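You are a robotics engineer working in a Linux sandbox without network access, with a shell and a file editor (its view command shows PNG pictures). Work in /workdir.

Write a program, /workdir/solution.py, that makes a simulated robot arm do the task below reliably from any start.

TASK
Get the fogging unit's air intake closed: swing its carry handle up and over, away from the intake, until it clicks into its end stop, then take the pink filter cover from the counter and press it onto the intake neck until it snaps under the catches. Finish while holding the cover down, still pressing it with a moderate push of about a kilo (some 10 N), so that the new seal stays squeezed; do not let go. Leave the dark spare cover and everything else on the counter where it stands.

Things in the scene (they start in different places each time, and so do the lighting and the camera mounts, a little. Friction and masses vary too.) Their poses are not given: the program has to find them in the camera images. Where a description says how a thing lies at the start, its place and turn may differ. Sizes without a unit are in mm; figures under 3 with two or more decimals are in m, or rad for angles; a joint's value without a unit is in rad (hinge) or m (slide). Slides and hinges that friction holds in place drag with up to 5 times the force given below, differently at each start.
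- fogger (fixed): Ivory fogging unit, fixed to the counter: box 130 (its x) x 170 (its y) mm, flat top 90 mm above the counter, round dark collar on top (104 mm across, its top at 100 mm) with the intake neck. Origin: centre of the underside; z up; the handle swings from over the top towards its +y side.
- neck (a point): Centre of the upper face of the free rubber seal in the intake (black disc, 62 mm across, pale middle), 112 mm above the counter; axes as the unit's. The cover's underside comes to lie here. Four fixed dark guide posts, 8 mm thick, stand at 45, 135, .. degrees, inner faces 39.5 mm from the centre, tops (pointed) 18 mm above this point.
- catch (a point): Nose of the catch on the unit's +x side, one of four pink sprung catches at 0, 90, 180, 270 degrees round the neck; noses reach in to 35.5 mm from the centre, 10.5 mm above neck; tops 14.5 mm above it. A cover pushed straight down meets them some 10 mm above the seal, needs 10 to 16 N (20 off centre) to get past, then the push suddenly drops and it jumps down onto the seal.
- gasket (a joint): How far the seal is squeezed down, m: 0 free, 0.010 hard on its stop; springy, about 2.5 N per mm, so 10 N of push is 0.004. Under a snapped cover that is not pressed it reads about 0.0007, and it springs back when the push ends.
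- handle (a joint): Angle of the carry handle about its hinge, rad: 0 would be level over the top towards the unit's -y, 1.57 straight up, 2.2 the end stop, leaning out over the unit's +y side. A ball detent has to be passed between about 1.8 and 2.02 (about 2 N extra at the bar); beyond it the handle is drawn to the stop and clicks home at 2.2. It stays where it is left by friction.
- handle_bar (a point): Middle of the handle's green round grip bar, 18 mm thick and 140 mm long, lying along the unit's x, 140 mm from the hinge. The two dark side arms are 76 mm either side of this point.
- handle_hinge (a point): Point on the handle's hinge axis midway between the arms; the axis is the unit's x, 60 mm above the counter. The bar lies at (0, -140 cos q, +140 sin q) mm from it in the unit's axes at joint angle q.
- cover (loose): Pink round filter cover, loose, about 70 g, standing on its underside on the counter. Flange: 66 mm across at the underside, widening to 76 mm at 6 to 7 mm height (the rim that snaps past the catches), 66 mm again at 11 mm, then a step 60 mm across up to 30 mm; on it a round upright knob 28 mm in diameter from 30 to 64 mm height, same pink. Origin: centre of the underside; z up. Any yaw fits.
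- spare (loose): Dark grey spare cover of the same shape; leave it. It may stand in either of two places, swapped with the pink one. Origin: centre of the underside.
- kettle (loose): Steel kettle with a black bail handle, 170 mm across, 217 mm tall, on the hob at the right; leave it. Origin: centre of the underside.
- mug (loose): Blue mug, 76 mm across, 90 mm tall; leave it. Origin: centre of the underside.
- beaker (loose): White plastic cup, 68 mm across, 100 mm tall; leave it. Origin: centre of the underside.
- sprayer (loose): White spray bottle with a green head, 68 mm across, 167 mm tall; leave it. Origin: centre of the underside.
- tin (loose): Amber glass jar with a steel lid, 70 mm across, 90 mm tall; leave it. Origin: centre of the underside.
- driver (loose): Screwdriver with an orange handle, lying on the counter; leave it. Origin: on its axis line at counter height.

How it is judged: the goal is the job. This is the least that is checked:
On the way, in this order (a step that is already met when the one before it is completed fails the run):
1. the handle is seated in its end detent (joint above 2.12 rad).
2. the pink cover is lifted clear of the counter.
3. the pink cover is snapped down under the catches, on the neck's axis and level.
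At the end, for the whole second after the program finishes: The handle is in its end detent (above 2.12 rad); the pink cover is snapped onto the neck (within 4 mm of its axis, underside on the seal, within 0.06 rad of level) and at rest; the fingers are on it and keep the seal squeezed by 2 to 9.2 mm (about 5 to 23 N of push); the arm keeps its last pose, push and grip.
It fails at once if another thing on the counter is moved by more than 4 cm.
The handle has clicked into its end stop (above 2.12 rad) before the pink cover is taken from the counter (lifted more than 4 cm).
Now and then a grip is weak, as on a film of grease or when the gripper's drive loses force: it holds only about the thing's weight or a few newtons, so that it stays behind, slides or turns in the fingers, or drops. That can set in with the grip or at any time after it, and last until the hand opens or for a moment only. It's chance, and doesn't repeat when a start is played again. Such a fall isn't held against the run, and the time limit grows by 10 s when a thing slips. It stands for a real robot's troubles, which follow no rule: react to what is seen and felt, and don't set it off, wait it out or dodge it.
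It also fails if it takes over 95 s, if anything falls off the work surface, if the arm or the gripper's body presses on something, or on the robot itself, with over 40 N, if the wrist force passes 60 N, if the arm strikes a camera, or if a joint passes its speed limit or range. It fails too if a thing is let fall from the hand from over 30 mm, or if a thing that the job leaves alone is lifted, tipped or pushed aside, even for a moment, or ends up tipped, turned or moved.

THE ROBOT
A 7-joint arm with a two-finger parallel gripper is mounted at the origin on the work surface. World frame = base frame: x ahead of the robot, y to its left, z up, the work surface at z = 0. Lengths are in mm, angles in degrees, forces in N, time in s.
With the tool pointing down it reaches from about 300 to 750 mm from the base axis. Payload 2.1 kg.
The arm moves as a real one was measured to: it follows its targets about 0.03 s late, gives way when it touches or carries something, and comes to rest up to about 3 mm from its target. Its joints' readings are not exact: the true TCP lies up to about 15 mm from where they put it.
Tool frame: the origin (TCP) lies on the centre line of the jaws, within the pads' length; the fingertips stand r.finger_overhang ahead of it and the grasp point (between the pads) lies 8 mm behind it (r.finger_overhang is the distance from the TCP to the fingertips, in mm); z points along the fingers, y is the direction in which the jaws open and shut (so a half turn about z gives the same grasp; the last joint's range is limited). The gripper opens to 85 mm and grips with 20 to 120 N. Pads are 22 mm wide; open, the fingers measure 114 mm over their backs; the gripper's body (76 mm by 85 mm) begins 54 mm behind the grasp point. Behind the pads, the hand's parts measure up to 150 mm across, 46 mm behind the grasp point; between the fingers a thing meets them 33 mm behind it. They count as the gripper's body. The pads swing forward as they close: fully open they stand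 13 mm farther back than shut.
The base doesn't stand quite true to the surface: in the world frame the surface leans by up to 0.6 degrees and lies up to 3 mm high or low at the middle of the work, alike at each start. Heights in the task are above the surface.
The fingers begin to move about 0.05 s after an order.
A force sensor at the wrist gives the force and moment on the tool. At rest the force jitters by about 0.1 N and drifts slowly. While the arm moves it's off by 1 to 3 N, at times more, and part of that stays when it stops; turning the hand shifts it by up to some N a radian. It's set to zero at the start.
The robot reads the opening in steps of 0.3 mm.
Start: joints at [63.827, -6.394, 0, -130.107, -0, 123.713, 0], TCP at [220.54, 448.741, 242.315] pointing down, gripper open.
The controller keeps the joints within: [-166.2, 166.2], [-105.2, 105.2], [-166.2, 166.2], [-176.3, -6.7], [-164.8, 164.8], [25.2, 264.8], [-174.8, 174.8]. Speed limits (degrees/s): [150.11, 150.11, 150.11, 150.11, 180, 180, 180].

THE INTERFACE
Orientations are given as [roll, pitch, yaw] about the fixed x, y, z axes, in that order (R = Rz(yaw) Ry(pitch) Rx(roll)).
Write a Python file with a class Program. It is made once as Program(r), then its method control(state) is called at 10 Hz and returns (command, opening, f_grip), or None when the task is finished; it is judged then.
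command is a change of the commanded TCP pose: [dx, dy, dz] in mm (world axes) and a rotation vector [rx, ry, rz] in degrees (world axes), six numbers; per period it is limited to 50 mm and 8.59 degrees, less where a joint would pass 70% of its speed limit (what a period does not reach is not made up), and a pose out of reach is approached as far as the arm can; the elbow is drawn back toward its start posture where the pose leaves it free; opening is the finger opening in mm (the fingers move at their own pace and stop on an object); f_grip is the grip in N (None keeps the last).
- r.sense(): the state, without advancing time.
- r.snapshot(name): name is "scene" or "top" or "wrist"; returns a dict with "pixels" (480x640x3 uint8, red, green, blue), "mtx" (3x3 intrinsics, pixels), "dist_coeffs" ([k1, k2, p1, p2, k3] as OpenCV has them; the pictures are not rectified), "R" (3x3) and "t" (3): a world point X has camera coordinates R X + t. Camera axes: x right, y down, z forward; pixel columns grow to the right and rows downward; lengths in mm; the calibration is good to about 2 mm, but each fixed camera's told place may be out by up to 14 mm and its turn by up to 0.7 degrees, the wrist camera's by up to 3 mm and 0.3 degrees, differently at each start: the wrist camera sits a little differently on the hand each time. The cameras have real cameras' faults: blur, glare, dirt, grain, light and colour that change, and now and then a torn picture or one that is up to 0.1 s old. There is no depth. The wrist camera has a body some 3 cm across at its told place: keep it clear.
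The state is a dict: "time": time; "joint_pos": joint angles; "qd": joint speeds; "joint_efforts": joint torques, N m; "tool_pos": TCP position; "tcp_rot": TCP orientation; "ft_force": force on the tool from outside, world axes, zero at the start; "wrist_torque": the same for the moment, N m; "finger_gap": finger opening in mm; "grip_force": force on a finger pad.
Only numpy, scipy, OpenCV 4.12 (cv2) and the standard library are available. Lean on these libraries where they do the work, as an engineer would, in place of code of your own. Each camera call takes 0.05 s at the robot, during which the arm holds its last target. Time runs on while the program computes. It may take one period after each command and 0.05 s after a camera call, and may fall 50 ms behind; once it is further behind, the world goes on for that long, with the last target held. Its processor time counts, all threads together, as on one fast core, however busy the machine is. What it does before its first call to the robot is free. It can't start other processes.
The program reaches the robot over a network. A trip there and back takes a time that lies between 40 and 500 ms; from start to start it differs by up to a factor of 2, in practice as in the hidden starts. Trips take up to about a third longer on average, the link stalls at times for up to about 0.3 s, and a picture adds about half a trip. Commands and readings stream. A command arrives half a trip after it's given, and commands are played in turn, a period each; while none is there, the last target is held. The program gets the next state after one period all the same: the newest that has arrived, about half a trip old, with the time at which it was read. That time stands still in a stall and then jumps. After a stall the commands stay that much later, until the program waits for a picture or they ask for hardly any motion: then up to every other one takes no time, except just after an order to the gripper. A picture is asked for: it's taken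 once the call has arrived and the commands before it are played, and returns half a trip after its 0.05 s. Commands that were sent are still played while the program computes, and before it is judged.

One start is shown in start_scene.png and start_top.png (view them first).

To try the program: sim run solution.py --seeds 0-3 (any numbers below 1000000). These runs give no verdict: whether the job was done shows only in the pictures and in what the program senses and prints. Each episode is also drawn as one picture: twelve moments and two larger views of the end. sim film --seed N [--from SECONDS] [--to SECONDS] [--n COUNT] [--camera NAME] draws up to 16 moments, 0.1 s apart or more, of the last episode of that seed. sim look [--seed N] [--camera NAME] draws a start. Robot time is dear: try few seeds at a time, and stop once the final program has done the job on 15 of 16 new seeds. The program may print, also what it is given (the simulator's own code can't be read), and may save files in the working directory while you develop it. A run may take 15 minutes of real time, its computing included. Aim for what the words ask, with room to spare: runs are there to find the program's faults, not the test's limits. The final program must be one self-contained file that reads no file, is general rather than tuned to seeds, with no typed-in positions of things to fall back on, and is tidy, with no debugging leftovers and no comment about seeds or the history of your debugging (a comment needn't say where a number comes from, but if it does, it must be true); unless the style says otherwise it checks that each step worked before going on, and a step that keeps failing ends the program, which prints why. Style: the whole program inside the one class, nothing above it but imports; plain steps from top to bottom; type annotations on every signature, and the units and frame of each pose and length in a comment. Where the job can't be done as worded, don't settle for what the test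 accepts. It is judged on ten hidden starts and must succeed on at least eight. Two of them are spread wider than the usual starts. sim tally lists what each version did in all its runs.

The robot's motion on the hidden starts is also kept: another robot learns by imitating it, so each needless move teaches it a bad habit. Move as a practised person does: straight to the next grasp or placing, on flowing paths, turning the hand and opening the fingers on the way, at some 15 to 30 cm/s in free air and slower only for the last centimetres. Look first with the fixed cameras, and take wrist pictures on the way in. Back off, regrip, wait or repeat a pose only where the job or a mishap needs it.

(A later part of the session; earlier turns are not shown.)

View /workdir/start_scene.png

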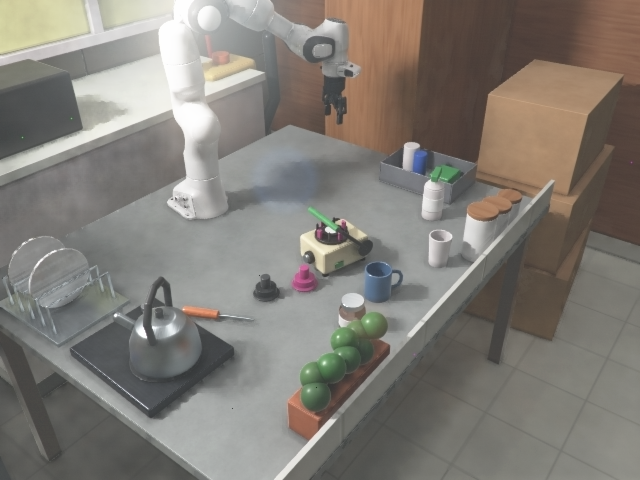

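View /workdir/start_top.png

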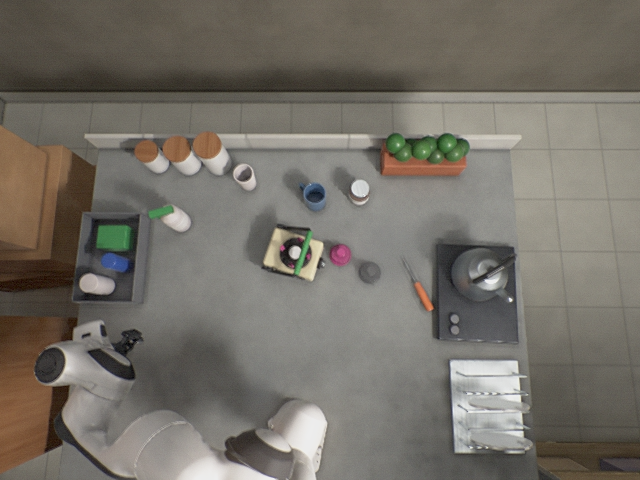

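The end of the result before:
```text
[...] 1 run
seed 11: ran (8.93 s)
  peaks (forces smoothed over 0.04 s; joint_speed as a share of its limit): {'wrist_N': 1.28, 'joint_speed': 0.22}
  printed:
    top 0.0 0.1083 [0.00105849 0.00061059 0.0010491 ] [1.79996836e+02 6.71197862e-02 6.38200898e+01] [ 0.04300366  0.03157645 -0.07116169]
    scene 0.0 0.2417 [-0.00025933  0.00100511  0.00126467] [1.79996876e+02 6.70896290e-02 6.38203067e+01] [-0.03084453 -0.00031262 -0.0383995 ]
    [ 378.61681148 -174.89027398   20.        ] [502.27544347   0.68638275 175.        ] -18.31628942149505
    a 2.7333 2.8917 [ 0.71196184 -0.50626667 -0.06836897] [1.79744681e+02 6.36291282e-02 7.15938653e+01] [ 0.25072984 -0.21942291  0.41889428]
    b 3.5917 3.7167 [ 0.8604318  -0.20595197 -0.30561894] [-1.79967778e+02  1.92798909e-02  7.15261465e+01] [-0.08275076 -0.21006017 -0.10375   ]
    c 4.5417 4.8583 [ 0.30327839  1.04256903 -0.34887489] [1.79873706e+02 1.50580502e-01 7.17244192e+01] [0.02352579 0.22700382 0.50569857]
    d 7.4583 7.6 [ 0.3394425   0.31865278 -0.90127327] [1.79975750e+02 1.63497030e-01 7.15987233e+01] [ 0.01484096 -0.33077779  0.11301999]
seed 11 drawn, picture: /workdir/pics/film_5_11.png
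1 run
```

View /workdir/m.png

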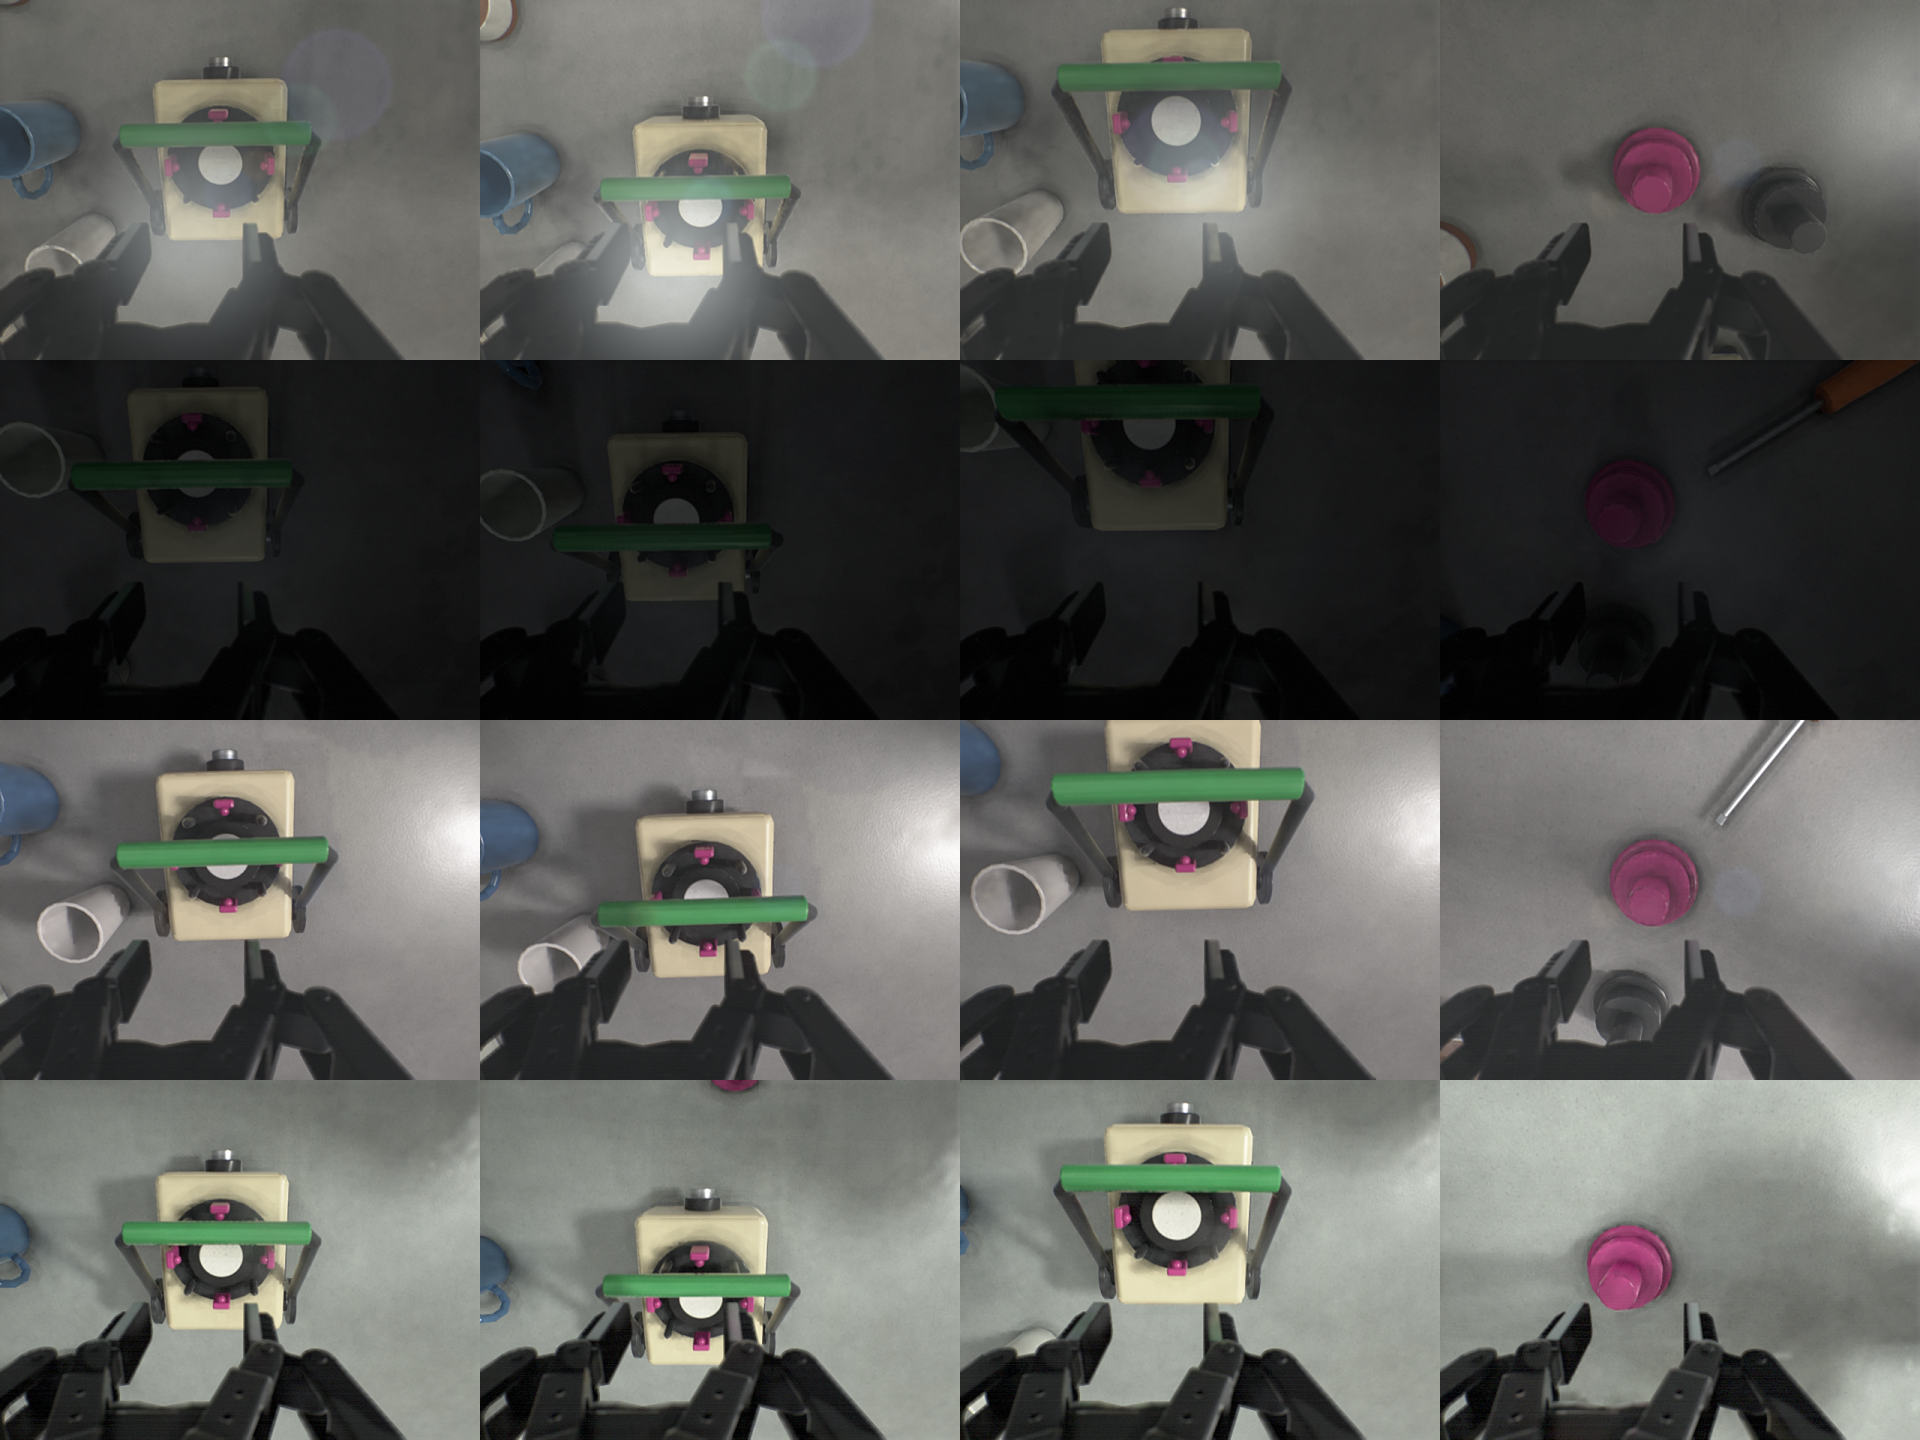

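```bash
cd /workdir; cat > geo.py <<'E'
import numpy as np,cv2,pickle
from scipy.optimize import least_squares
from scipy.ndimage import map_coordinates
def proj(s,X): return cv2.projectPoints(np.ascontiguousarray(X,float),cv2.Rodrigues(s['R'])[0],s['t'],s['mtx'],s['dist_coeffs'])[0][:,0]
def chans(s):
    im=cv2.GaussianBlur(s['pixels'].astype(np.float32),(0,0),1);im/=np.percentile(im[::4,::4],90)
    R,G,B=cv2.split(im);return dict(l=(R+G+B)/3,g=G-(R+B)/2,y=(R+G)/2-B)
def Rz(a):return np.array([[np.cos(a),-np.sin(a),0],[np.sin(a),np.cos(a),0],[0,0,1]])
def model(p,s):
    x,y,z,a,by,bz,rd,L,rb,bx,boy=p;R=Rz(a);o=np.array([x,y,z]);c=R.T@(-s['R'].T@s['t']-o)
    th=np.linspace(0,2*np.pi,60,endpoint=False);n=np.c_[np.cos(th),np.sin(th),0*th]
    P=[];N=[];K=[]
    col=n*52;col[:,2]=np.where(((c-col)*n).sum(1)>0,90,100);P+=[col];N+=[-n];K+=['l']*60
    P+=[n*rd+[0,0,112]];N+=[n];K+=['l']*60
    b=np.array([0,by,bz]);v=c-b;v[0]=0;d=np.linalg.norm(v);v/=d;w=np.array([0,v[2],-v[1]])
    for sg in(1,-1):
        m=sg*w*np.sqrt(1-(rb/d)**2)+v*rb/d
        P+=[b+rb*m+np.outer(np.linspace(-60,60,20),[1,0,0])];N+=[np.tile(m,(20,1))];K+=['g']*20
        P+=[b+rb*v+np.array([sg*L,0,0])+np.outer(np.linspace(-3,3,5),w)];N+=[np.tile([sg,0,0],(5,1))];K+=['g']*5
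        P+=[np.c_[np.full(10,sg*bx),np.linspace(-70,70,10),np.full(10,86)]];N+=[np.tile([sg,0,0],(10,1))];K+=['y']*10
    P+=[np.c_[np.linspace(-50,50,10),np.full(10,boy),np.full(10,86)]];N+=[np.tile([0,1,0],(10,1))];K+=['y']*10
    return np.vstack(P)@R.T+o,np.vstack(N)@R.T,np.array(K)
init={0:(528,101,11.7),1:(545,-5,-11.8),2:(568,58,-13.5),3:(502,0,-18.3)}
out=[]
for i in range(4):
    d=pickle.load(open(f'data/s{i}.pkl','rb'));S=[d[k] for k in 'abc'];C=[chans(s) for s in S]
    x,y,a=init[i];s=S[0]
    g=np.arange(-120,121,1.5);X,Y=np.meshgrid(g+x,g+y);uv=proj(s,np.c_[X.ravel(),Y.ravel(),np.full(X.size,100)]).astype(np.float32).reshape(*X.shape,2)
    o=cv2.remap(C[0]['l'],uv,None,1);t=np.arange(-63,64,1.5);r=np.hypot(*np.meshgrid(t,t));T=(np.where((r<18)|(r>52),1.,-1)*(r<64)).astype(np.float32)
    _,sc,_,l=cv2.minMaxLoc(cv2.matchTemplate(o,T,cv2.TM_CCOEFF_NORMED));x,y=X[l[1]+42,l[0]+42],Y[l[1]+42,l[0]+42]
    a=np.radians(a)
    best=max(((sum(map_coordinates(c['g'],proj(s,(np.array([[0,by,bz],[40,by,bz],[-40,by,bz]])@Rz(a).T+[x,y,0]))[:,::-1].T,order=1).sum() for s,c in zip(S,C)),by,bz) for by in range(-60,40,3) for bz in range(140,215,3)))
    p=np.array([x,y,0,a,best[1],best[2],20,70,9,65,85.])
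    for W in(12,8,5,3,3):
        M=[]
        for s,c in zip(S,C):
            P,N,K=model(p,s);u=proj(s,P);n=proj(s,P+N*.5)-u;n/=np.linalg.norm(n,axis=1)[:,None]
            t=np.arange(-W,W+.01,.25);q=u[:,None]+t[None,:,None]*n[:,None];pr=np.zeros(q.shape[:2])
            for k in c: pr[K==k]=map_coordinates(c[k],q[K==k][...,::-1].transpose(2,0,1),order=3)
            gr=-np.gradient(pr,axis=1);j=gr.argmax(1);M.append((u+t[j][:,None]*n,n,(j>0)&(j<len(t)-1)))
        f=lambda p:np.concatenate([((proj(s,model(p,s)[0])-m)*n).sum(1)[ok] for s,(m,n,ok) in zip(S,M)])
        r=least_squares(f,p,loss='cauchy',f_scale=.7);p=r.x
    print(i,round(sc,2),p.round(2),np.median(abs(r.fun)).round(2),'hinge y',p[4]+np.sqrt(140**2-(p[5]-60)**2))
    im=np.clip(S[2]['pixels']*(200/np.percentile(S[2]['pixels'],95)),0,255).astype(np.uint8).copy()
    for u in proj(S[2],model(p,S[2])[0]):cv2.circle(im,tuple(np.round(u).astype(int)),1,(255,0,0),-1)
    out.append(im)
cv2.imwrite('m.png',np.vstack([np.hstack(out[:2]),np.hstack(out[2:])])[...,::-1])
E
python3 geo.py
```

View /workdir/m.png

```text
0 0.25 [ 4.8857e+02  4.3790e+01 -1.8200e+00  1.9000e-01 -4.7890e+01  1.5058e+02
  1.5450e+01  7.2450e+01  1.0820e+01  6.9870e+01  7.9460e+01] 1.02 hinge y 58.86471831325416
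1 0.22 [ 6.0647e+02 -4.6290e+01  4.9600e+00 -1.1000e-01  3.2031e+02 -1.8435e+02
  2.7890e+01  6.7360e+01  4.9938e+02  7.1560e+01  9.0240e+01] 0.96 hinge y nan
2 0.55 [ 5.6048e+02  6.8380e+01  4.3700e+00 -2.1000e-01 -1.2910e+01  1.7575e+02
  2.0520e+01  6.9220e+01  8.5800e+00  6.4610e+01  9.4090e+01] 0.45 hinge y 65.84642422640137
3 0.55 [ 5.1210e+02  4.5460e+01  2.6600e+00 -3.3000e-01 -3.2410e+01  1.5767e+02
  2.0580e+01  7.0140e+01  8.4200e+00  6.4670e+01  9.4280e+01] 0.49 hinge y 67.89438484368202
/workdir/geo.py:43: RuntimeWarning: invalid value encountered in sqrt
  print(i,round(sc,2),p.round(2),np.median(abs(r.fun)).round(2),'hinge y',p[4]+np.sqrt(140**2-(p[5]-60)**2))
```

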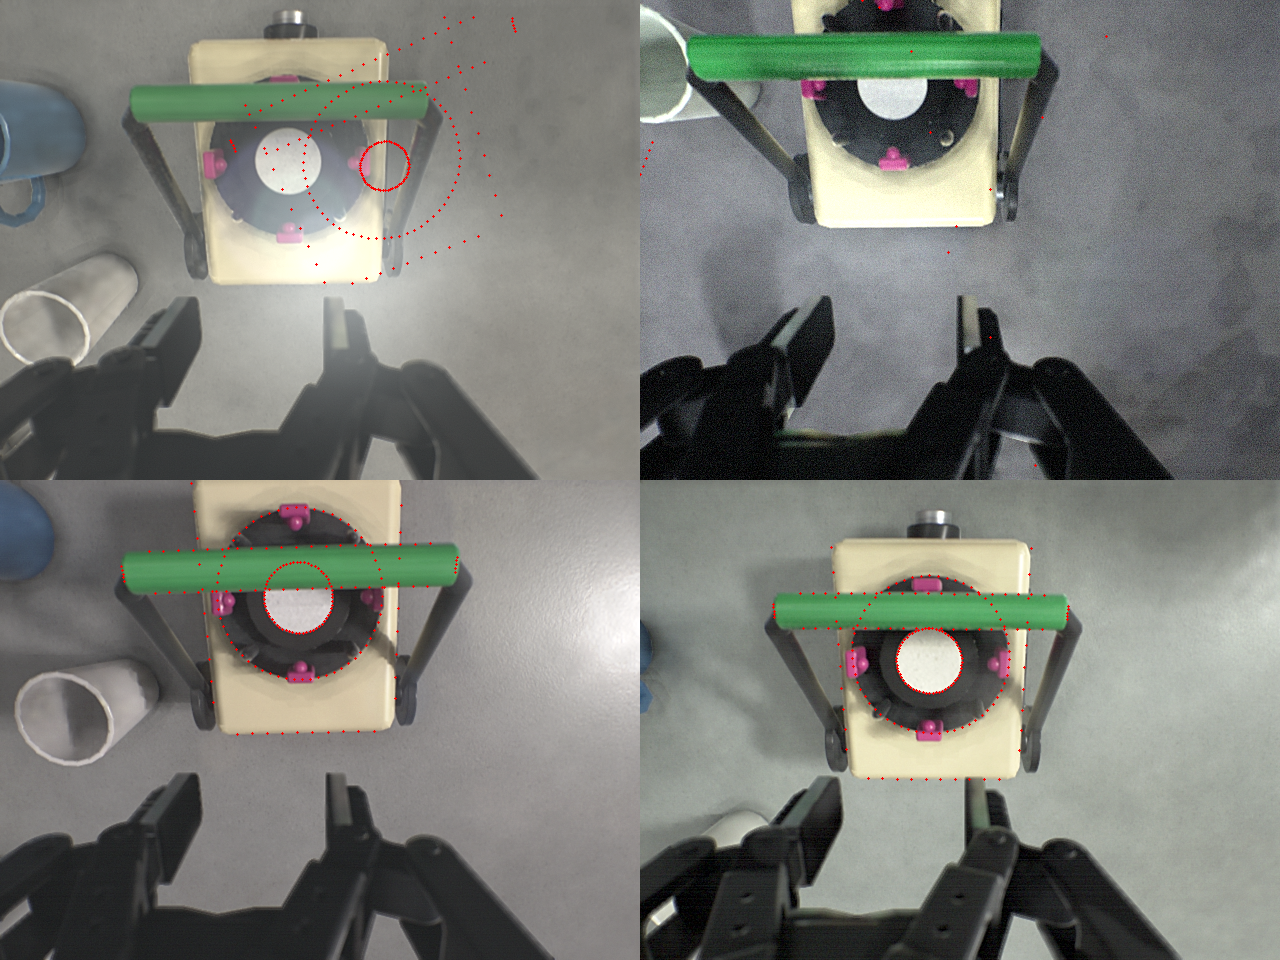

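```bash
cd /workdir; sed -i 's/init={0:(528,101,11.7),1:(545,-5,-11.8)/init={1:(528,101,11.7),0:(545,-5,-11.8)/; s/20,70,9,65,85\./20,70,9,65,94./' geo.py; python3 geo.py
```

```text
0 0.44 [ 5.4734e+02  2.8290e+01  3.3500e+00 -1.9000e-01 -3.4010e+01  1.5597e+02
  2.0430e+01  8.2240e+01  8.5900e+00  6.4480e+01  9.3850e+01] 0.26 hinge y 67.91598916581829
1 0.58 [ 5.4656e+02  9.2260e+01  4.1600e+00  2.1000e-01 -5.4500e+00  1.8034e+02
  2.0460e+01  7.1030e+01  8.7800e+00  6.4600e+01  9.4530e+01] 0.48 hinge y 66.09228264807763
2 0.55 [ 5.6048e+02  6.8380e+01  4.3700e+00 -2.1000e-01 -1.2910e+01  1.7574e+02
  2.0520e+01  6.9190e+01  8.5800e+00  6.4610e+01  9.4080e+01] 0.46 hinge y 65.85777982803813
3 0.55 [ 5.1210e+02  4.5460e+01  2.6300e+00 -3.3000e-01 -3.2400e+01  1.5766e+02
  2.0590e+01  7.0140e+01  8.4300e+00  6.4660e+01  9.4300e+01] 0.49 hinge y 67.90923057002064
```

```bash
cd /workdir; cat > solution.py <<'E'
from typing import Any, Callable, Generator, Iterator, Optional, Sequence

import cv2
import numpy as np
from scipy.ndimage import map_coordinates
from scipy.optimize import least_squares
from scipy.spatial.transform import Rotation


class Program:
    """Swings the fogger's handle into its stop, then presses the pink cover onto the intake.

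    Lengths are in mm, angles in rad, forces in N and times in s.
    World frame: the robot's base frame, as its joints tell it.
    Unit frame: the fogger's axes, with the origin on the counter below the neck.
    Cover frame: origin at the centre of the underside, z along the knob.
    """

    Order = tuple[list[float], float, float]

    PERIOD = 0.1
    UP = np.array([0.0, 0.0, 1.0])
    FAST, SLOW, ACCEL = 280.0, 70.0, 700.0  # mm/s in free air, mm/s near things, mm/s^2
    TURN_RATE = 0.9                         # rad/s
    OPEN, GRIP = 50.0, 60.0                 # finger opening in mm, grip in N
    PAD_HALF_WIDTH = 11.0                   # mm, along the tool's x
    TRIES = 4

    # The fogger: mm, unit frame.
    TOP_Z, COLLAR_Z, NECK_Z, POST_Z = 90.0, 100.0, 112.0, 130.0
    COLLAR_R, DISC_R = 52.0, 20.4
    HINGE = np.array([0.0, 70.0, 60.0])
    ARM, BAR_R, BAR_LENGTH = 140.0, 9.0, 140.0
    STOP, SEATED = 2.2, 2.15                # handle angles in rad

    # The cover: three convex pieces, as (radius, height) of their rims; mm, cover frame.
    PIECES = (((33, 0), (38, 6), (38, 7)), ((30, 11), (30, 30)), ((14, 30), (14, 64)))
    STEP_Z, KNOB = 30.0, 28.0               # mm: height of the step, diameter of the knob
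    HOLD_FORCE, MAX_FORCE = 10.0, 32.0      # N

    def __init__(self, r: Any) -> None:
        self.r = r
        self.state: dict = {}
        self.pos = np.zeros(3)              # commanded TCP position: mm, world frame
        self.rot = Rotation.identity()      # commanded TCP orientation: world frame
        self.opening = self.OPEN            # commanded finger opening: mm
        self.unit = np.zeros(5)             # fogger: x, y, z (mm, world frame), yaw, handle angle
        self.job = self.run()

    def control(self, state: dict) -> Optional[Order]:
        self.state = state
        try:
            return next(self.job, None)
        except RuntimeError as error:
            print(f"Stopped: {error}")
            return None

    # ------------------------------------------------------------------ the job

    def run(self) -> Iterator[Order]:
        self.pos = np.array(self.state["tool_pos"], float)
        self.rot = Rotation.from_euler("xyz", self.state["tcp_rot"], degrees=True)

        # 1. Find the fogger and the cover with a fixed camera.
        self.unit = self.spot_unit()
        cover = self.spot_cover()           # mm, world frame

        # 2. Fly over the handle and measure the fogger with the wrist camera.
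        yield from self.move([self.in_unit([0, self.bar(self.unit[4])[1], 245])], rot=self.upright())
        self.measure_unit(first=True)

        # 3. Swing the handle into its stop, and see it there on the way to the cover.
        for _ in range(self.TRIES):
            yield from self.swing_handle()
            self.measure_unit(first=False)
            if self.unit[4] > self.SEATED:
                break
        else:
            raise RuntimeError("the handle does not stay in its end stop")

        # 4. Bring the cover over the neck and press it home; fetch it again if it slips.
        for _ in range(self.TRIES):
            if (yield from self.pick_cover(cover)):
                held = yield from self.carry_cover()
                if held is not None and (yield from self.press_cover(held)):
                    print("Done: the cover is snapped on and held down.")
                    return
            cover = yield from self.start_over()
        raise RuntimeError("the cover could not be brought onto the neck")

    def swing_handle(self) -> Iterator[Order]:
        """Dip behind the bar, push it along its arc with the fingers' edges, and draw back."""
        start = self.unit[4]
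        arc = []                            # TCP positions: mm, unit frame
        for q in np.linspace(start, self.STOP, 16):
            overlap = np.interp(q, [0.7, 1.6], [19, 13])    # fingertips below the bar's axis, mm
            tcp = self.bar(q) + [0, -self.BAR_R - self.PAD_HALF_WIDTH, self.r.finger_overhang - overlap]
            arc.append(np.maximum(tcp, [0, -np.inf, self.POST_Z + self.r.finger_overhang + 4]))
        behind = arc[0] - [0, 18, 0]
        path = [behind + [0, 0, 45], behind, *arc]
        speeds = [self.FAST, 150, self.SLOW] + [170] * 11 + [self.SLOW] * 4
        rest = np.array(self.state["ft_force"])
        yield from self.move(self.in_unit(path), speeds, self.upright(),
                             until=lambda: np.linalg.norm(self.state["ft_force"] - rest) > 25)
        yield from self.move([self.in_unit([0, 88, 220])])

    def pick_cover(self, near: np.ndarray) -> Generator[Order, None, bool]:
        """Grip the knob of the cover that is about at `near` (mm, world frame)."""
        view = near + 115 * self.UP         # TCP: mm, world frame
        over = np.append(view[:2], max(view[2], self.pos[2] - 20))
        yield from self.move([over, view], rot=self.upright(), radius=90)
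        base, tilt = self.measure_cover(near)
        axis = tilt.apply(self.UP)
        grasp = base + axis * (self.STEP_Z + 1.5 + self.r.finger_overhang)
        yield from self.move([grasp + 45 * axis, grasp + 15 * axis, grasp],
                             [self.FAST, 150, self.SLOW], tilt * self.upright())
        self.opening = 0.0
        for _ in range(20):
            yield self.step(self.pos)
            if self.state["grip_force"] > self.GRIP / 2 or self.state["finger_gap"] < self.KNOB + 1:
                break
        yield self.step(self.pos)
        return self.holding()

    def carry_cover(self) -> Generator[Order, None, Optional[np.ndarray]]:
        """Lift the cover over the neck. Returns its origin relative to the TCP (mm, world axes)."""
        hover = self.in_unit([0, 0, self.NECK_Z + 40 + self.STEP_Z + self.r.finger_overhang])
        yield from self.move([np.append(self.pos[:2], hover[2]), hover], rot=self.upright(),
                             radius=60, until=lambda: not self.holding())
        if not self.holding():
            return None
        return self.measure_held()

    def press_cover(self, held: np.ndarray) -> Generator[Order, None, bool]:
        """Push the cover, `held` from the TCP (mm, world axes), past the catches and keep it down."""
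        seat = self.in_unit([0, 0, self.NECK_Z]) - held     # TCP with the cover on the free seal
        rest = np.array(self.state["ft_force"])
        yield from self.move([seat + 18 * self.UP], [self.SLOW])
        for _ in range(40):
            force = self.state["ft_force"] - rest
            height = self.state["tool_pos"][2] - seat[2]
            if height < -2 and force[2] > 10 or force[2] > 28:
                break
            yield self.step(self.pos - 1.0 * self.UP)
        for _ in range(10):
            yield self.step(self.pos)
        return True

    def start_over(self) -> Generator[Order, None, np.ndarray]:
        raise RuntimeError("lost")
        yield

    def holding(self) -> bool:
        return abs(self.state["finger_gap"] - self.KNOB) < 5

    # ------------------------------------------------------------------ geometry and motion

    def bar(self, angle: float) -> np.ndarray:
        """Middle of the grip bar (mm, unit frame) at a handle angle."""
        return self.HINGE + self.ARM * np.array([0, -np.cos(angle), np.sin(angle)])

    def in_unit(self, points: Any, unit: Optional[np.ndarray] = None) -> np.ndarray:
        """Points from the unit frame into the world frame, mm."""
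        unit = self.unit if unit is None else unit
        return Rotation.from_rotvec(unit[3] * self.UP).apply(points) + unit[:3]

    def upright(self) -> Rotation:
        """Tool pointing down, jaws along the bar, camera on the side away from the hinge."""
        return Rotation.from_euler("xyz", [np.pi, 0, self.unit[3] + np.pi / 2])

    def step(self, pos: np.ndarray, rot: Optional[Rotation] = None) -> Order:
        """The order that takes the commanded TCP to `pos` (mm) and `rot`, world frame."""
        rot = self.rot if rot is None else rot
        command = [*(pos - self.pos), *(rot * self.rot.inv()).as_rotvec(degrees=True)]
        self.pos, self.rot = np.array(pos), rot
        return command, self.opening, self.GRIP

    def move(self, points: Sequence[np.ndarray], speeds: Optional[Sequence[float]] = None,
             rot: Optional[Rotation] = None, radius: float = 30.0,
             until: Callable[[], bool] = lambda: False) -> Iterator[Order]:
        """Flow through `points` (TCP: mm, world frame) at `speeds` (mm/s, one a leg), turning to `rot`."""
        corners = np.array([self.pos, *points])
        speeds = [self.FAST] * len(points) if speeds is None else speeds
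        legs = np.diff(corners, axis=0)
        cuts = legs * np.minimum(0.5, radius / (np.linalg.norm(legs, axis=1) + 1e-9))[:, None]

        # Straight legs joined by parabolic corners, each taken as fast as its bend allows.
        u = np.linspace(0, 1, 21)[1:, None]
        path, caps = [corners[:1]], [[0.0]]
        for i, corner in enumerate(corners[1:]):
            last = i == len(legs) - 1
            path.append(path[-1][-1] * (1 - u) + (corner if last else corner - cuts[i]) * u)
            caps.append(np.full(len(u), speeds[i]))
            if not last:
                path.append(corner - cuts[i] * (1 - u) ** 2 + cuts[i + 1] * u ** 2)
                tangent = np.linalg.norm(cuts[i] * (1 - u) + cuts[i + 1] * u, axis=1)
                bend = np.linalg.norm(np.cross(cuts[i], cuts[i + 1])) / (2 * tangent ** 3 + 1e-9)
                caps.append(np.minimum(np.linspace(speeds[i], speeds[i + 1], len(u)),
                                       np.sqrt(self.ACCEL / (bend + 1e-9))))
        path, speed = np.vstack(path), np.concatenate(caps)
        gaps = np.linalg.norm(np.diff(path, axis=0), axis=1) + 1e-6
        speed[-1] = 0.0
        for i in range(len(gaps)):
            speed[i + 1] = min(speed[i + 1], np.sqrt(speed[i] ** 2 + 2 * self.ACCEL * gaps[i]))
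        for i in reversed(range(len(gaps))):
            speed[i] = min(speed[i], np.sqrt(speed[i + 1] ** 2 + self.ACCEL * gaps[i]))
        times = np.append(0, np.cumsum(2 * gaps / (speed[:-1] + speed[1:])))
        along = CubicHermiteSpline(times, np.append(0, np.cumsum(gaps)), speed)

        first = self.rot
        turn = np.zeros(3) if rot is None else (rot * first.inv()).as_rotvec()
        count = int(np.ceil(max(times[-1], 1.5 * np.linalg.norm(turn) / self.TURN_RATE) / self.PERIOD))
        for share in np.linspace(0, 1, count + 1)[1:]:
            if until():
                return
            pos = np.array([np.interp(along(share * times[-1]), along(times), c) for c in path.T])
            yield self.step(pos, Rotation.from_rotvec(turn * share ** 2 * (3 - 2 * share)) * first)

    # ------------------------------------------------------------------ pictures

    def look(self, camera: str) -> dict:
        """A picture with its calibration and white-balanced "light", "green" and "pink" maps."""
        shot = dict(self.r.snapshot(camera))
        image = cv2.GaussianBlur(shot["pixels"].astype(np.float32), (0, 0), 1.1)
        sample = image[::8, ::8].reshape(-1, 3) + 1
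        level = sample.mean(axis=1)
        grey = np.median((sample / level[:, None])[level >= np.median(level)], axis=0)
        red, green, blue = cv2.split(image / (grey * np.percentile(level, 85)).astype(np.float32))
        shot["light"] = (red + green + blue) / 3
        shot["green"] = (green - np.maximum(red, blue)) / (shot["light"] + 0.15)
        shot["pink"] = np.minimum(red - green, 3 * (blue - green)) / (shot["light"] + 0.15)
        shot["eye"] = -shot["R"].T @ shot["t"]              # mm, world frame
        return shot

    @staticmethod
    def project(shot: dict, points: np.ndarray) -> np.ndarray:
        """Pixels of points (mm, world frame)."""
        return cv2.projectPoints(points @ shot["R"].T + shot["t"], np.zeros(3), np.zeros(3),
                                 shot["mtx"], shot["dist_coeffs"])[0][:, 0]

    @staticmethod
    def on_plane(shot: dict, pixels: np.ndarray, height: float) -> np.ndarray:
        """Where the rays of pixels meet a level plane (mm, world frame)."""
        rays = cv2.undistortPoints(pixels.astype(float)[:, None], shot["mtx"], shot["dist_coeffs"])[:, 0]
        rays = np.column_stack([rays, np.ones(len(rays))]) @ shot["R"]
        return shot["eye"] + rays * (height - shot["eye"][2]) / rays[:, 2:]

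    def sample(self, shot: dict, name: str, points: np.ndarray) -> np.ndarray:
        """A map's values at points (mm, world frame)."""
        return map_coordinates(shot[name], self.project(shot, points).T[::-1], order=1)

    def blobs(self, shot: dict, mask: np.ndarray, height: float) -> Iterator[tuple[np.ndarray, ...]]:
        """Centre, (width, length) and long axis of each blob, laid on a level plane (mm, world frame)."""
        _, labels, stats, _ = cv2.connectedComponentsWithStats(mask.astype(np.uint8))
        for label in 1 + np.flatnonzero(stats[1:, cv2.CC_STAT_AREA] > 60):
            x, y, w, h = stats[label, :4]
            pixels = np.argwhere(labels[y:y + h, x:x + w] == label)[:, ::-1] + [x, y]
            points = self.on_plane(shot, pixels, height)
            spread, axes = np.linalg.eigh(np.cov(points[:, :2].T))
            yield points.mean(axis=0), np.sqrt(12 * np.abs(spread)), axes[:, 1]

    def find_collar(self, shot: dict, near: np.ndarray) -> tuple[float, np.ndarray]:
        """Match score and x, y of the dark ring with the pale middle, near a point (mm, world frame)."""
        grid = np.stack(np.meshgrid(*[np.arange(-150, 151, 3.0)] * 2), axis=-1)
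        places = (grid + near[:2]).reshape(-1, 2)
        points = np.column_stack([places, np.full(len(places), self.COLLAR_Z + 4)])
        light = self.sample(shot, "light", points).reshape(grid.shape[:2])
        radius = np.linalg.norm(grid[29:-29, 29:-29], axis=-1)
        ring = np.where((radius > self.DISC_R) & (radius < self.COLLAR_R), -1, 1) * (radius < 65)
        scores = cv2.matchTemplate(light, ring.astype(np.float32), cv2.TM_CCOEFF_NORMED)
        _, score, _, (column, row) = cv2.minMaxLoc(scores)
        return score, near[:2] + grid[row + len(ring) // 2, column + len(ring) // 2]

    def find_angle(self, shot: dict, unit: np.ndarray) -> float:
        """The handle angle that puts the bar on the greenest part of the picture."""
        angles = np.arange(0.55, self.STOP + 0.1, 0.015)
        patch = np.array([[x, y, 0] for x in np.linspace(-60, 60, 13) for y in (-7, 0, 7)])
        points = self.in_unit(np.vstack([self.bar(q) + patch for q in angles]), unit)
        green = np.clip(self.sample(shot, "green", points), 0, None).reshape(len(angles), -1)
        return angles[green.sum(axis=1).argmax()]

    def spot_unit(self) -> np.ndarray:
        """Rough pose of the fogger from a fixed camera: a green bar above a dark collar."""
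        for camera in ("top", "top", "scene"):
            shot = self.survey = self.look(camera)
            found = []
            for threshold in (0.08, 0.18):
                for centre, (width, length), axis in self.blobs(shot, shot["green"] > threshold, 170):
                    if width < 35 and abs(length - self.BAR_LENGTH) < 35:
                        score, neck = self.find_collar(shot, centre)
                        found.append((score, *neck, np.arctan2(axis[1], axis[0])))
            if found and max(found)[0] > 0.25:
                _, x, y, yaw = max(found)
                # The bar gives the yaw but for a half turn; the dark arms lead to the hinge's side.
                units = [np.array([x, y, 0, yaw + turn, 0]) for turn in (0, np.pi)]
                arms = np.array([[side * out, along, self.HINGE[2] + (self.HINGE[1] - along) * 1.2]
                                 for side in (-1, 1) for along in range(35, 80, 5) for out in range(68, 90, 3)])
                light = [self.sample(shot, "light", self.in_unit(arms, unit)).reshape(18, -1).min(axis=1).mean()
                         for unit in units]
                self.dbg = (max(found)[0], light)
                unit = units[int(np.argmin(light))]
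                unit[4] = self.find_angle(shot, unit)
                return unit
        raise RuntimeError("the fogger is not seen")

    def find_cover(self, shot: dict, height: float) -> Optional[np.ndarray]:
        """Centre of the largest pink blob of about a cover's size, on a level plane (mm, world frame)."""
        threshold = max(0.12, 0.4 * cv2.blur(shot["pink"], (9, 9)).max())
        found = [(size.prod(), *centre) for centre, size, _ in self.blobs(shot, shot["pink"] > threshold, height)
                 if 35 < size[0] and size[1] < 150]
        return np.array(max(found)[1:]) if found else None

    def spot_cover(self) -> np.ndarray:
        """Rough place of the cover (mm, world frame) from a fixed camera."""
        place = self.find_cover(self.survey, 20)
        if place is None:
            place = self.find_cover(self.look("scene"), 20)
        if place is None:
            raise RuntimeError("the pink cover is not seen")
        return place

    def fit(self, shot: dict, model: Callable[[np.ndarray], np.ndarray],
            outline: Callable[[np.ndarray], tuple[np.ndarray, np.ndarray, np.ndarray]],
            guess: np.ndarray, spread: Sequence[float]) -> tuple[np.ndarray, np.ndarray]:
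        """Fit a model to the picture's edges, starting from `guess`, which is good to about `spread`.

        model(pose) gives points (mm, world frame). outline(pose) says which of them lie on edges,
        in which map, and in which picture direction that map falls.
        Returns the pose and the share of the edge points that agree with it.
        """
        pose = guess
        for reach in (12, 7, 4, 3):         # pixels
            chosen, maps, normals = outline(pose)
            normals = normals / (np.linalg.norm(normals, axis=1, keepdims=True) + 1e-9)
            pixels = self.project(shot, model(pose)[chosen])
            offsets = np.arange(-reach, reach + 0.1, 0.25)
            lines = pixels[:, None] + offsets[:, None] * normals[:, None]
            values = np.zeros(lines.shape[:2])
            for name in set(maps):
                values[maps == name] = map_coordinates(shot[name], lines[maps == name].T[::-1],
                                                       order=1, mode="nearest").T
            falls = -gaussian_filter1d(values, 3, axis=1, order=1, mode="nearest") * 4
            best = falls.argmax(axis=1)
            edges = pixels + offsets[best, None] * normals
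            found = (falls.max(axis=1) > 0.012) & (np.abs(offsets[best]) < reach - 1)

            def misses(trial: np.ndarray) -> np.ndarray:
                across = ((self.project(shot, model(trial)[chosen]) - edges) * normals).sum(axis=1)
                return np.append(across[found], (trial - guess) / spread)

            result = least_squares(misses, pose, loss="cauchy", f_scale=reach / 5, x_scale="jac",
                                   max_nfev=6)
            pose = result.x
        return pose, (np.abs(result.fun[:-len(pose)]) < 1.0).sum() / len(edges)

    def fit_unit(self, shot: dict, guess: np.ndarray, spread: Sequence[float]) -> tuple[np.ndarray, float]:
        """Fit the collar's rim, the seal's pale middle and the bar's two sides."""
        turns = np.linspace(0, 2 * np.pi, 60, endpoint=False)
        ring = np.column_stack([np.cos(turns), np.sin(turns), 0 * turns])
        eye = Rotation.from_rotvec(-guess[3] * self.UP).apply(shot["eye"] - guess[:3])  # mm, unit frame
        collar = ring * self.COLLAR_R
        collar[:, 2] = np.where(ring @ eye > self.COLLAR_R, self.TOP_Z, self.COLLAR_Z)
        disc = ring * self.DISC_R + self.NECK_Z * self.UP
        across = np.cross(eye - self.bar(guess[4]), [1, 0, 0])
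        sides = np.repeat([across, -across], 20, axis=0) / np.linalg.norm(across)
        bar = sides * self.BAR_R + np.outer(np.tile(np.linspace(-62, 62, 20), 2), [1, 0, 0])
        maps = np.array(["light"] * 120 + ["green"] * 40)

        def model(unit: np.ndarray) -> np.ndarray:
            return self.in_unit(np.vstack([collar, disc, bar + self.bar(unit[4])]), unit)

        def outline(unit: np.ndarray) -> tuple[np.ndarray, np.ndarray, np.ndarray]:
            points = model(unit)
            falling = self.in_unit(np.vstack([-ring, ring, sides]), unit) - unit[:3]
            normals = self.project(shot, points + falling) - self.project(shot, points)
            return np.arange(len(points)), maps, normals

        return self.fit(shot, model, outline, guess, spread)

    def measure_unit(self, first: bool) -> None:
        """Refine the fogger's pose and handle angle with the wrist camera."""
        for _ in range(self.TRIES):
            shot = self.look("wrist")
            guess = self.unit.copy()
            if first:
                guess[:2] = self.find_collar(shot, guess)[1]
            guess[4] = self.find_angle(shot, guess)
            unit, agree = self.fit_unit(shot, guess, [10, 10, 10, 0.1 if first else 0.002, 0.1])
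            print("unit", unit.round(3), agree)
            if agree > 0.4:
                self.unit = unit
                return
        raise RuntimeError("the wrist camera cannot make out the fogger")

    def fit_cover(self, shot: dict, base: np.ndarray, tilt: Rotation,
                  spread: Sequence[float]) -> tuple[np.ndarray, Rotation, float]:
        """Fit the cover's silhouette, starting from its origin (mm) and tilt in the world frame."""
        turns = np.linspace(0, 2 * np.pi, 72, endpoint=False)
        pieces = [np.array([[r * np.cos(a), r * np.sin(a), z] for r, z in rims for a in turns])
                  for rims in self.PIECES]
        body = np.vstack(pieces)            # mm, cover frame
        starts = np.cumsum([0] + [len(piece) for piece in pieces])

        def turned(pose: np.ndarray) -> Rotation:
            return tilt * Rotation.from_rotvec([pose[3], pose[4], 0])

        def model(pose: np.ndarray) -> np.ndarray:
            return turned(pose).apply(body) + pose[:3]

        def outline(pose: np.ndarray) -> tuple[np.ndarray, np.ndarray, np.ndarray]:
            pixels = self.project(shot, model(pose)).astype(np.float32)
            hulls = [a + cv2.convexHull(pixels[a:b], returnPoints=False)[:, 0]
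                     for a, b in zip(starts, starts[1:])]
            chosen, normals = [], []
            for hull in hulls:
                for i, along in zip(hull, pixels[np.roll(hull, -1)] - pixels[np.roll(hull, 1)]):
                    if all(other is hull or cv2.pointPolygonTest(pixels[other], pixels[i].tolist(), False) < 0
                           for other in hulls):
                        chosen.append(i)
                        normals.append([along[1], -along[0]])
            return np.array(chosen), np.array(["pink"] * len(chosen)), np.array(normals)

        pose, agree = self.fit(shot, model, outline, np.append(base, [0, 0]), spread)
        return pose[:3], turned(pose), agree

    def measure_cover(self, near: np.ndarray) -> tuple[np.ndarray, Rotation]:
        for _ in range(self.TRIES):
            shot = self.look("wrist")
            centre = self.find_cover(shot, self.unit[2] + 18)
            if centre is not None:
                base, tilt, agree = self.fit_cover(shot, centre - 18 * self.UP, Rotation.identity(),
                                                   [10, 10, 5, 0.001, 0.001])
                print("cover", base.round(2), agree)
                if agree > 0.6:
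                    return base, tilt
        raise RuntimeError("the wrist camera cannot make out the cover")

    def measure_held(self) -> np.ndarray:
        shot = self.look("wrist")
        tcp = np.array(self.r.sense()["tool_pos"])
        base, tilt, agree = self.fit_cover(shot, tcp - (self.STEP_Z + 1.5 + self.r.finger_overhang) * self.UP,
                                           Rotation.identity(), [10, 10, 10, 0.001, 0.001])
        print("held", (base - tcp).round(2), agree)
        return base - tcp
E
sed -i 's/^from scipy.ndimage import map_coordinates/from scipy.interpolate import CubicHermiteSpline\nfrom scipy.ndimage import gaussian_filter1d, map_coordinates/' solution.py
cat > off.py <<'E'
import pickle,cv2,numpy as np,time
from solution import Program
class R:
    finger_overhang=11.
    def snapshot(s,c): return s.d[c]
r=R();p=Program(r)
d0=pickle.load(open('data/s0.pkl','rb'))
for i in [1,2,3]+list(range(5,29)):
    r.d={'top':dict(d0['top'],pixels=cv2.imread(f'pics/look_{i}.png')[...,::-1])}
    t=time.process_time();u=p.spot_unit();c=p.spot_cover();print(i,u.round(2),np.round(p.dbg[0],2),np.round(sorted(p.dbg[1]),2),c.round(),round(time.process_time()-t,3))
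for i in range(4):
    d=pickle.load(open(f'data/s{i}.pkl','rb'))
    r.d={'top':d['scene']};
    try: print('scene',p.spot_unit().round(2),p.dbg,p.spot_cover())
    except Exception as e: print(repr(e))
    r.d=d;u=p.spot_unit();print('top',u.round(2),p.spot_cover())
    for k in 'abc':
        p.unit=u;d['wrist']=d[k];t=time.process_time();p.measure_unit(True);print(round(time.process_time()-t,3))
    d['wrist']=d['d'];t=time.process_time();p.measure_cover(None);print(round(time.process_time()-t,3))
E
OMP_NUM_THREADS=1 python3 off.py
```

```text
1 [5.365e+02 8.146e+01 0.000e+00 2.600e-01 1.030e+00] 0.69 [0.57 0.74] [ 589. -246.   20.] 0.037
2 [554.26  28.57   0.     6.08   0.75] 0.7 [0.42 0.65] [ 517. -245.   20.] 0.029
3 [570.55  23.25   0.     6.24   0.87] 0.67 [0.43 0.65] [ 692. -251.   20.] 0.025
5 [546.16 -14.97   0.     5.91   0.85] 0.68 [0.46 0.65] [ 628. -184.   20.] 0.026
6 [532.11  53.51   0.     6.03   1.02] 0.68 [0.41 0.64] [ 587. -151.   20.] 0.028
7 [551.96  84.36   0.     6.11   1.03] 0.69 [0.45 0.83] [ 567. -182.   20.] 0.029
8 [541.84  15.87   0.     5.87   1.06] 0.71 [0.45 0.72] [ 571. -164.   20.] 0.027
9 [5.6887e+02 5.5580e+01 0.0000e+00 2.6000e-01 9.9000e-01] 0.65 [0.48 0.8 ] [ 501. -172.   20.] 0.028
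10 [554.08  64.2    0.     6.11   0.94] 0.69 [0.47 0.78] [ 575. -314.   20.] 0.028
11 [5.4514e+02 7.9400e+01 0.0000e+00 2.0000e-02 7.9000e-01] 0.67 [0.37 0.65] [ 557. -251.   20.] 0.025
12 [512.3   17.86   0.     5.97   0.81] 0.64 [0.61 0.81] [ 406. -199.   20.] 0.023
13 [524.9   89.81   0.     6.07   0.84] 0.68 [0.4  0.72] [ 637. -283.   20.] 0.024
14 [567.48  68.07   0.     6.14   0.76] 0.64 [0.43 0.68] [ 561. -224.   20.] 0.027
15 [5.8319e+02 3.2150e+01 0.0000e+00 2.6000e-01 9.6000e-01] 0.68 [0.4  0.65] [ 524. -274.   20.] 0.026
16 [5.2827e+02 1.3900e+01 0.0000e+00 2.0000e-02 9.4000e-01] 0.66 [0.46 0.69] [ 472. -194.   20.] 0.027
17 [541.18  18.41   0.     6.1    0.97] 0.67 [0.42 0.64] [ 485. -292.   20.] 0.029
18 [568.69 -11.97   0.     6.18   0.78] 0.63 [0.4 0.8] [ 562. -266.   20.] 0.028
19 [556.71  42.97   0.     5.97   1.14] 0.7 [0.52 0.75] [ 510. -398.   20.] 0.026
20 [5.4534e+02 2.3430e+01 0.0000e+00 8.0000e-02 7.2000e-01] 0.66 [0.34 0.58] [ 538. -261.   20.] 0.025
21 [543.88  61.75   0.     6.01   1.12] 0.7 [0.42 0.5 ] [ 546. -272.   20.] 0.026
22 [545.38  60.73   0.     6.21   1.  ] 0.65 [0.36 0.62] [ 488. -177.   20.] 0.028
23 [ 5.3596e+02 -7.5900e+00  0.0000e+00  1.3000e-01  8.8000e-01] 0.6 [0.55 0.8 ] [ 620. -320.   20.] 0.03
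24 [571.02  48.06   0.     6.01   0.97] 0.67 [0.39 0.74] [ 601. -350.   20.] 0.033
25 [531.87   9.62   0.     6.28   0.93] 0.64 [0.34 0.67] [ 420. -260.   20.] 0.029
26 [539.11 -15.53   0.     6.23   0.75] 0.67 [0.4  0.68] [ 575. -264.   20.] 0.026
27 [5.515e+02 5.200e-01 0.000e+00 1.400e-01 1.050e+00] 0.66 [0.43 0.65] [ 564. -221.   20.] 0.029
28 [5.581e+02 5.114e+01 0.000e+00 3.200e-01 9.600e-01] 0.64 [0.45 0.71] [ 691. -203.   20.] 0.029
scene [528.44  46.61   0.     6.07   0.75] (0.39638885855674744, [np.float32(0.77922654), np.float32(0.45375168)]) [ 498.17488788 -230.38238257   20.        ]
top [553.6   28.47   0.     6.07   0.75] [ 517.38139904 -244.55670885   20.        ]
unit [547.474  28.776   2.058   6.091   0.733] 0.78125
0.035
unit [5.47835e+02 3.03140e+01 2.01000e-01 6.09200e+00 7.32000e-01] 0.66875
0.037
unit [547.619  28.164   2.405   6.088   0.731] 0.76875
0.039
cover [ 512.7  -248.23    5.99] 1.0
0.036
scene [5.3149e+02 9.6520e+01 0.0000e+00 1.7000e-01 9.6000e-01] (0.44541361927986145, [np.float32(0.7813786), np.float32(0.41794065)]) [ 580.09833883 -244.66449755   20.        ]
top [5.2617e+02 1.0574e+02 0.0000e+00 2.1000e-01 1.0200e+00] [ 558.87042647 -217.8698978    20.        ]
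unit [5.4665e+02 9.2237e+01 4.2380e+00 2.1400e-01 1.0080e+00] 0.65625
0.035
unit [5.46334e+02 9.24950e+01 3.29500e+00 2.12000e-01 1.01000e+00] 0.6625
0.036
unit [5.46952e+02 9.22100e+01 4.64500e+00 2.16000e-01 9.95000e-01] 0.5875
0.039
cover [ 582.59 -240.75    7.45] 1.0
0.037
scene [532.29 100.16   0.     6.04   0.88] (0.3023330569267273, [np.float32(0.79943097), np.float32(0.34206927)]) [ 548.40541414 -297.02955516   20.        ]
top [570.17  70.97   0.     6.05   0.94] [ 565.03158544 -300.77037217   20.        ]
unit [560.548  68.268   4.606   6.07    0.94 ] 0.69375
0.032
unit [560.341  68.911   3.023   6.073   0.945] 0.64375
0.033
unit [560.614  68.347   4.431   6.075   0.933] 0.61875
0.035
cover [ 560.95 -310.85    7.44] 1.0
0.036
scene [498.99  15.48   0.     5.93   0.81] (0.4102158844470978, [np.float32(0.7815589), np.float32(0.35528788)]) [ 380.75517122 -185.17295469   20.        ]
top [498.99  15.48   0.     5.93   0.81] [ 380.75517122 -185.17295469   20.        ]
unit [512.447  46.073   1.129   5.964   0.75 ] 0.69375
0.039
unit [512.227  46.347   2.126   5.954   0.758] 0.5875
0.038
unit [512.411  45.151   2.227   5.948   0.753] 0.7375
0.036
cover [ 402.17 -170.72    3.8 ] 0.989010989010989
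0.038
```

```bash
cd /workdir; cat > t.py <<'E'
exec(open('off.py').read().split("for i in [1")[0])
np.set_printoptions(suppress=True,precision=2)
d=pickle.load(open('data/s3.pkl','rb'));r.d=d
s=p.look('top')
for th in (.05,.08,.12,.18,.25):
    print(th,[(c.round(),sz.round()) for c,sz,a in p.blobs(s,s['green']>th,170) if abs(c[1])<150])
for i in range(4):
    d=pickle.load(open(f'data/s{i}.pkl','rb'));r.d=d;d['wrist']=d['d'];s=p.look('wrist');c=p.find_cover(s,20)
    from scipy.spatial.transform import Rotation
    for m in range(2):
        if m: s['pink']=s['pink']*(s['light']+.15)
        b,t,a=p.fit_cover(s,c-[0,0,18],Rotation.identity(),[10,10,10,.001,.001]);print(i,m,b,a)
        b,t,a=p.fit_cover(s,c-[0,0,18],Rotation.identity(),[10,10,10,.3,.3]);print('   ',b,t.as_rotvec(degrees=True),a)
cv2.imwrite('m.png',cv2.resize(d['top']['pixels'][180:340,220:420,::-1],None,fx=5,fy=5))
E
python3 t.py
```

View /workdir/m.png

```text
0.05 [(array([488.,   6., 170.]), array([ 20., 136.]))]
0.08 [(array([500.,   2., 170.]), array([19., 97.]))]
0.12 [(array([504.,   1., 170.]), array([16., 86.]))]
0.18 [(array([508.,  -0., 170.]), array([12., 71.]))]
0.25 []
0 0 [ 512.69 -248.24    6.01] 1.0
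    [ 512.68 -248.58    6.55] [-1.98 -1.57  0.  ] 0.8705882352941177
0 1 [ 512.83 -247.97    5.46] 1.0
    [ 512.9  -248.21    5.64] [-1.6 -1.7  0. ] 1.0
1 0 [ 582.59 -240.75    7.46] 1.0
    [ 582.65 -240.61    7.64] [ 0.73 -0.64  0.  ] 0.9871794871794872
1 1 [ 582.69 -240.56    6.8 ] 1.0
    [ 582.77 -240.43    6.85] [ 0.58 -0.86  0.  ] 1.0
2 0 [ 560.96 -310.86    7.41] 1.0
    [ 561.07 -310.74    7.75] [ 0.66 -1.59  0.  ] 0.9871794871794872
2 1 [ 561.04 -310.72    7.17] 1.0
    [ 561.19 -310.58    7.39] [ 0.85 -1.44  0.  ] 1.0
3 0 [ 402.17 -170.71    3.8 ] 0.989010989010989
    [ 402.01 -171.06    4.69] [-1.85 -0.25  0.  ] 0.7216494845360825
3 1 [ 402.34 -170.57    3.57] 1.0
    [ 402.27 -170.76    4.34] [-0.84 -0.12  0.  ] 0.7473684210526316
```

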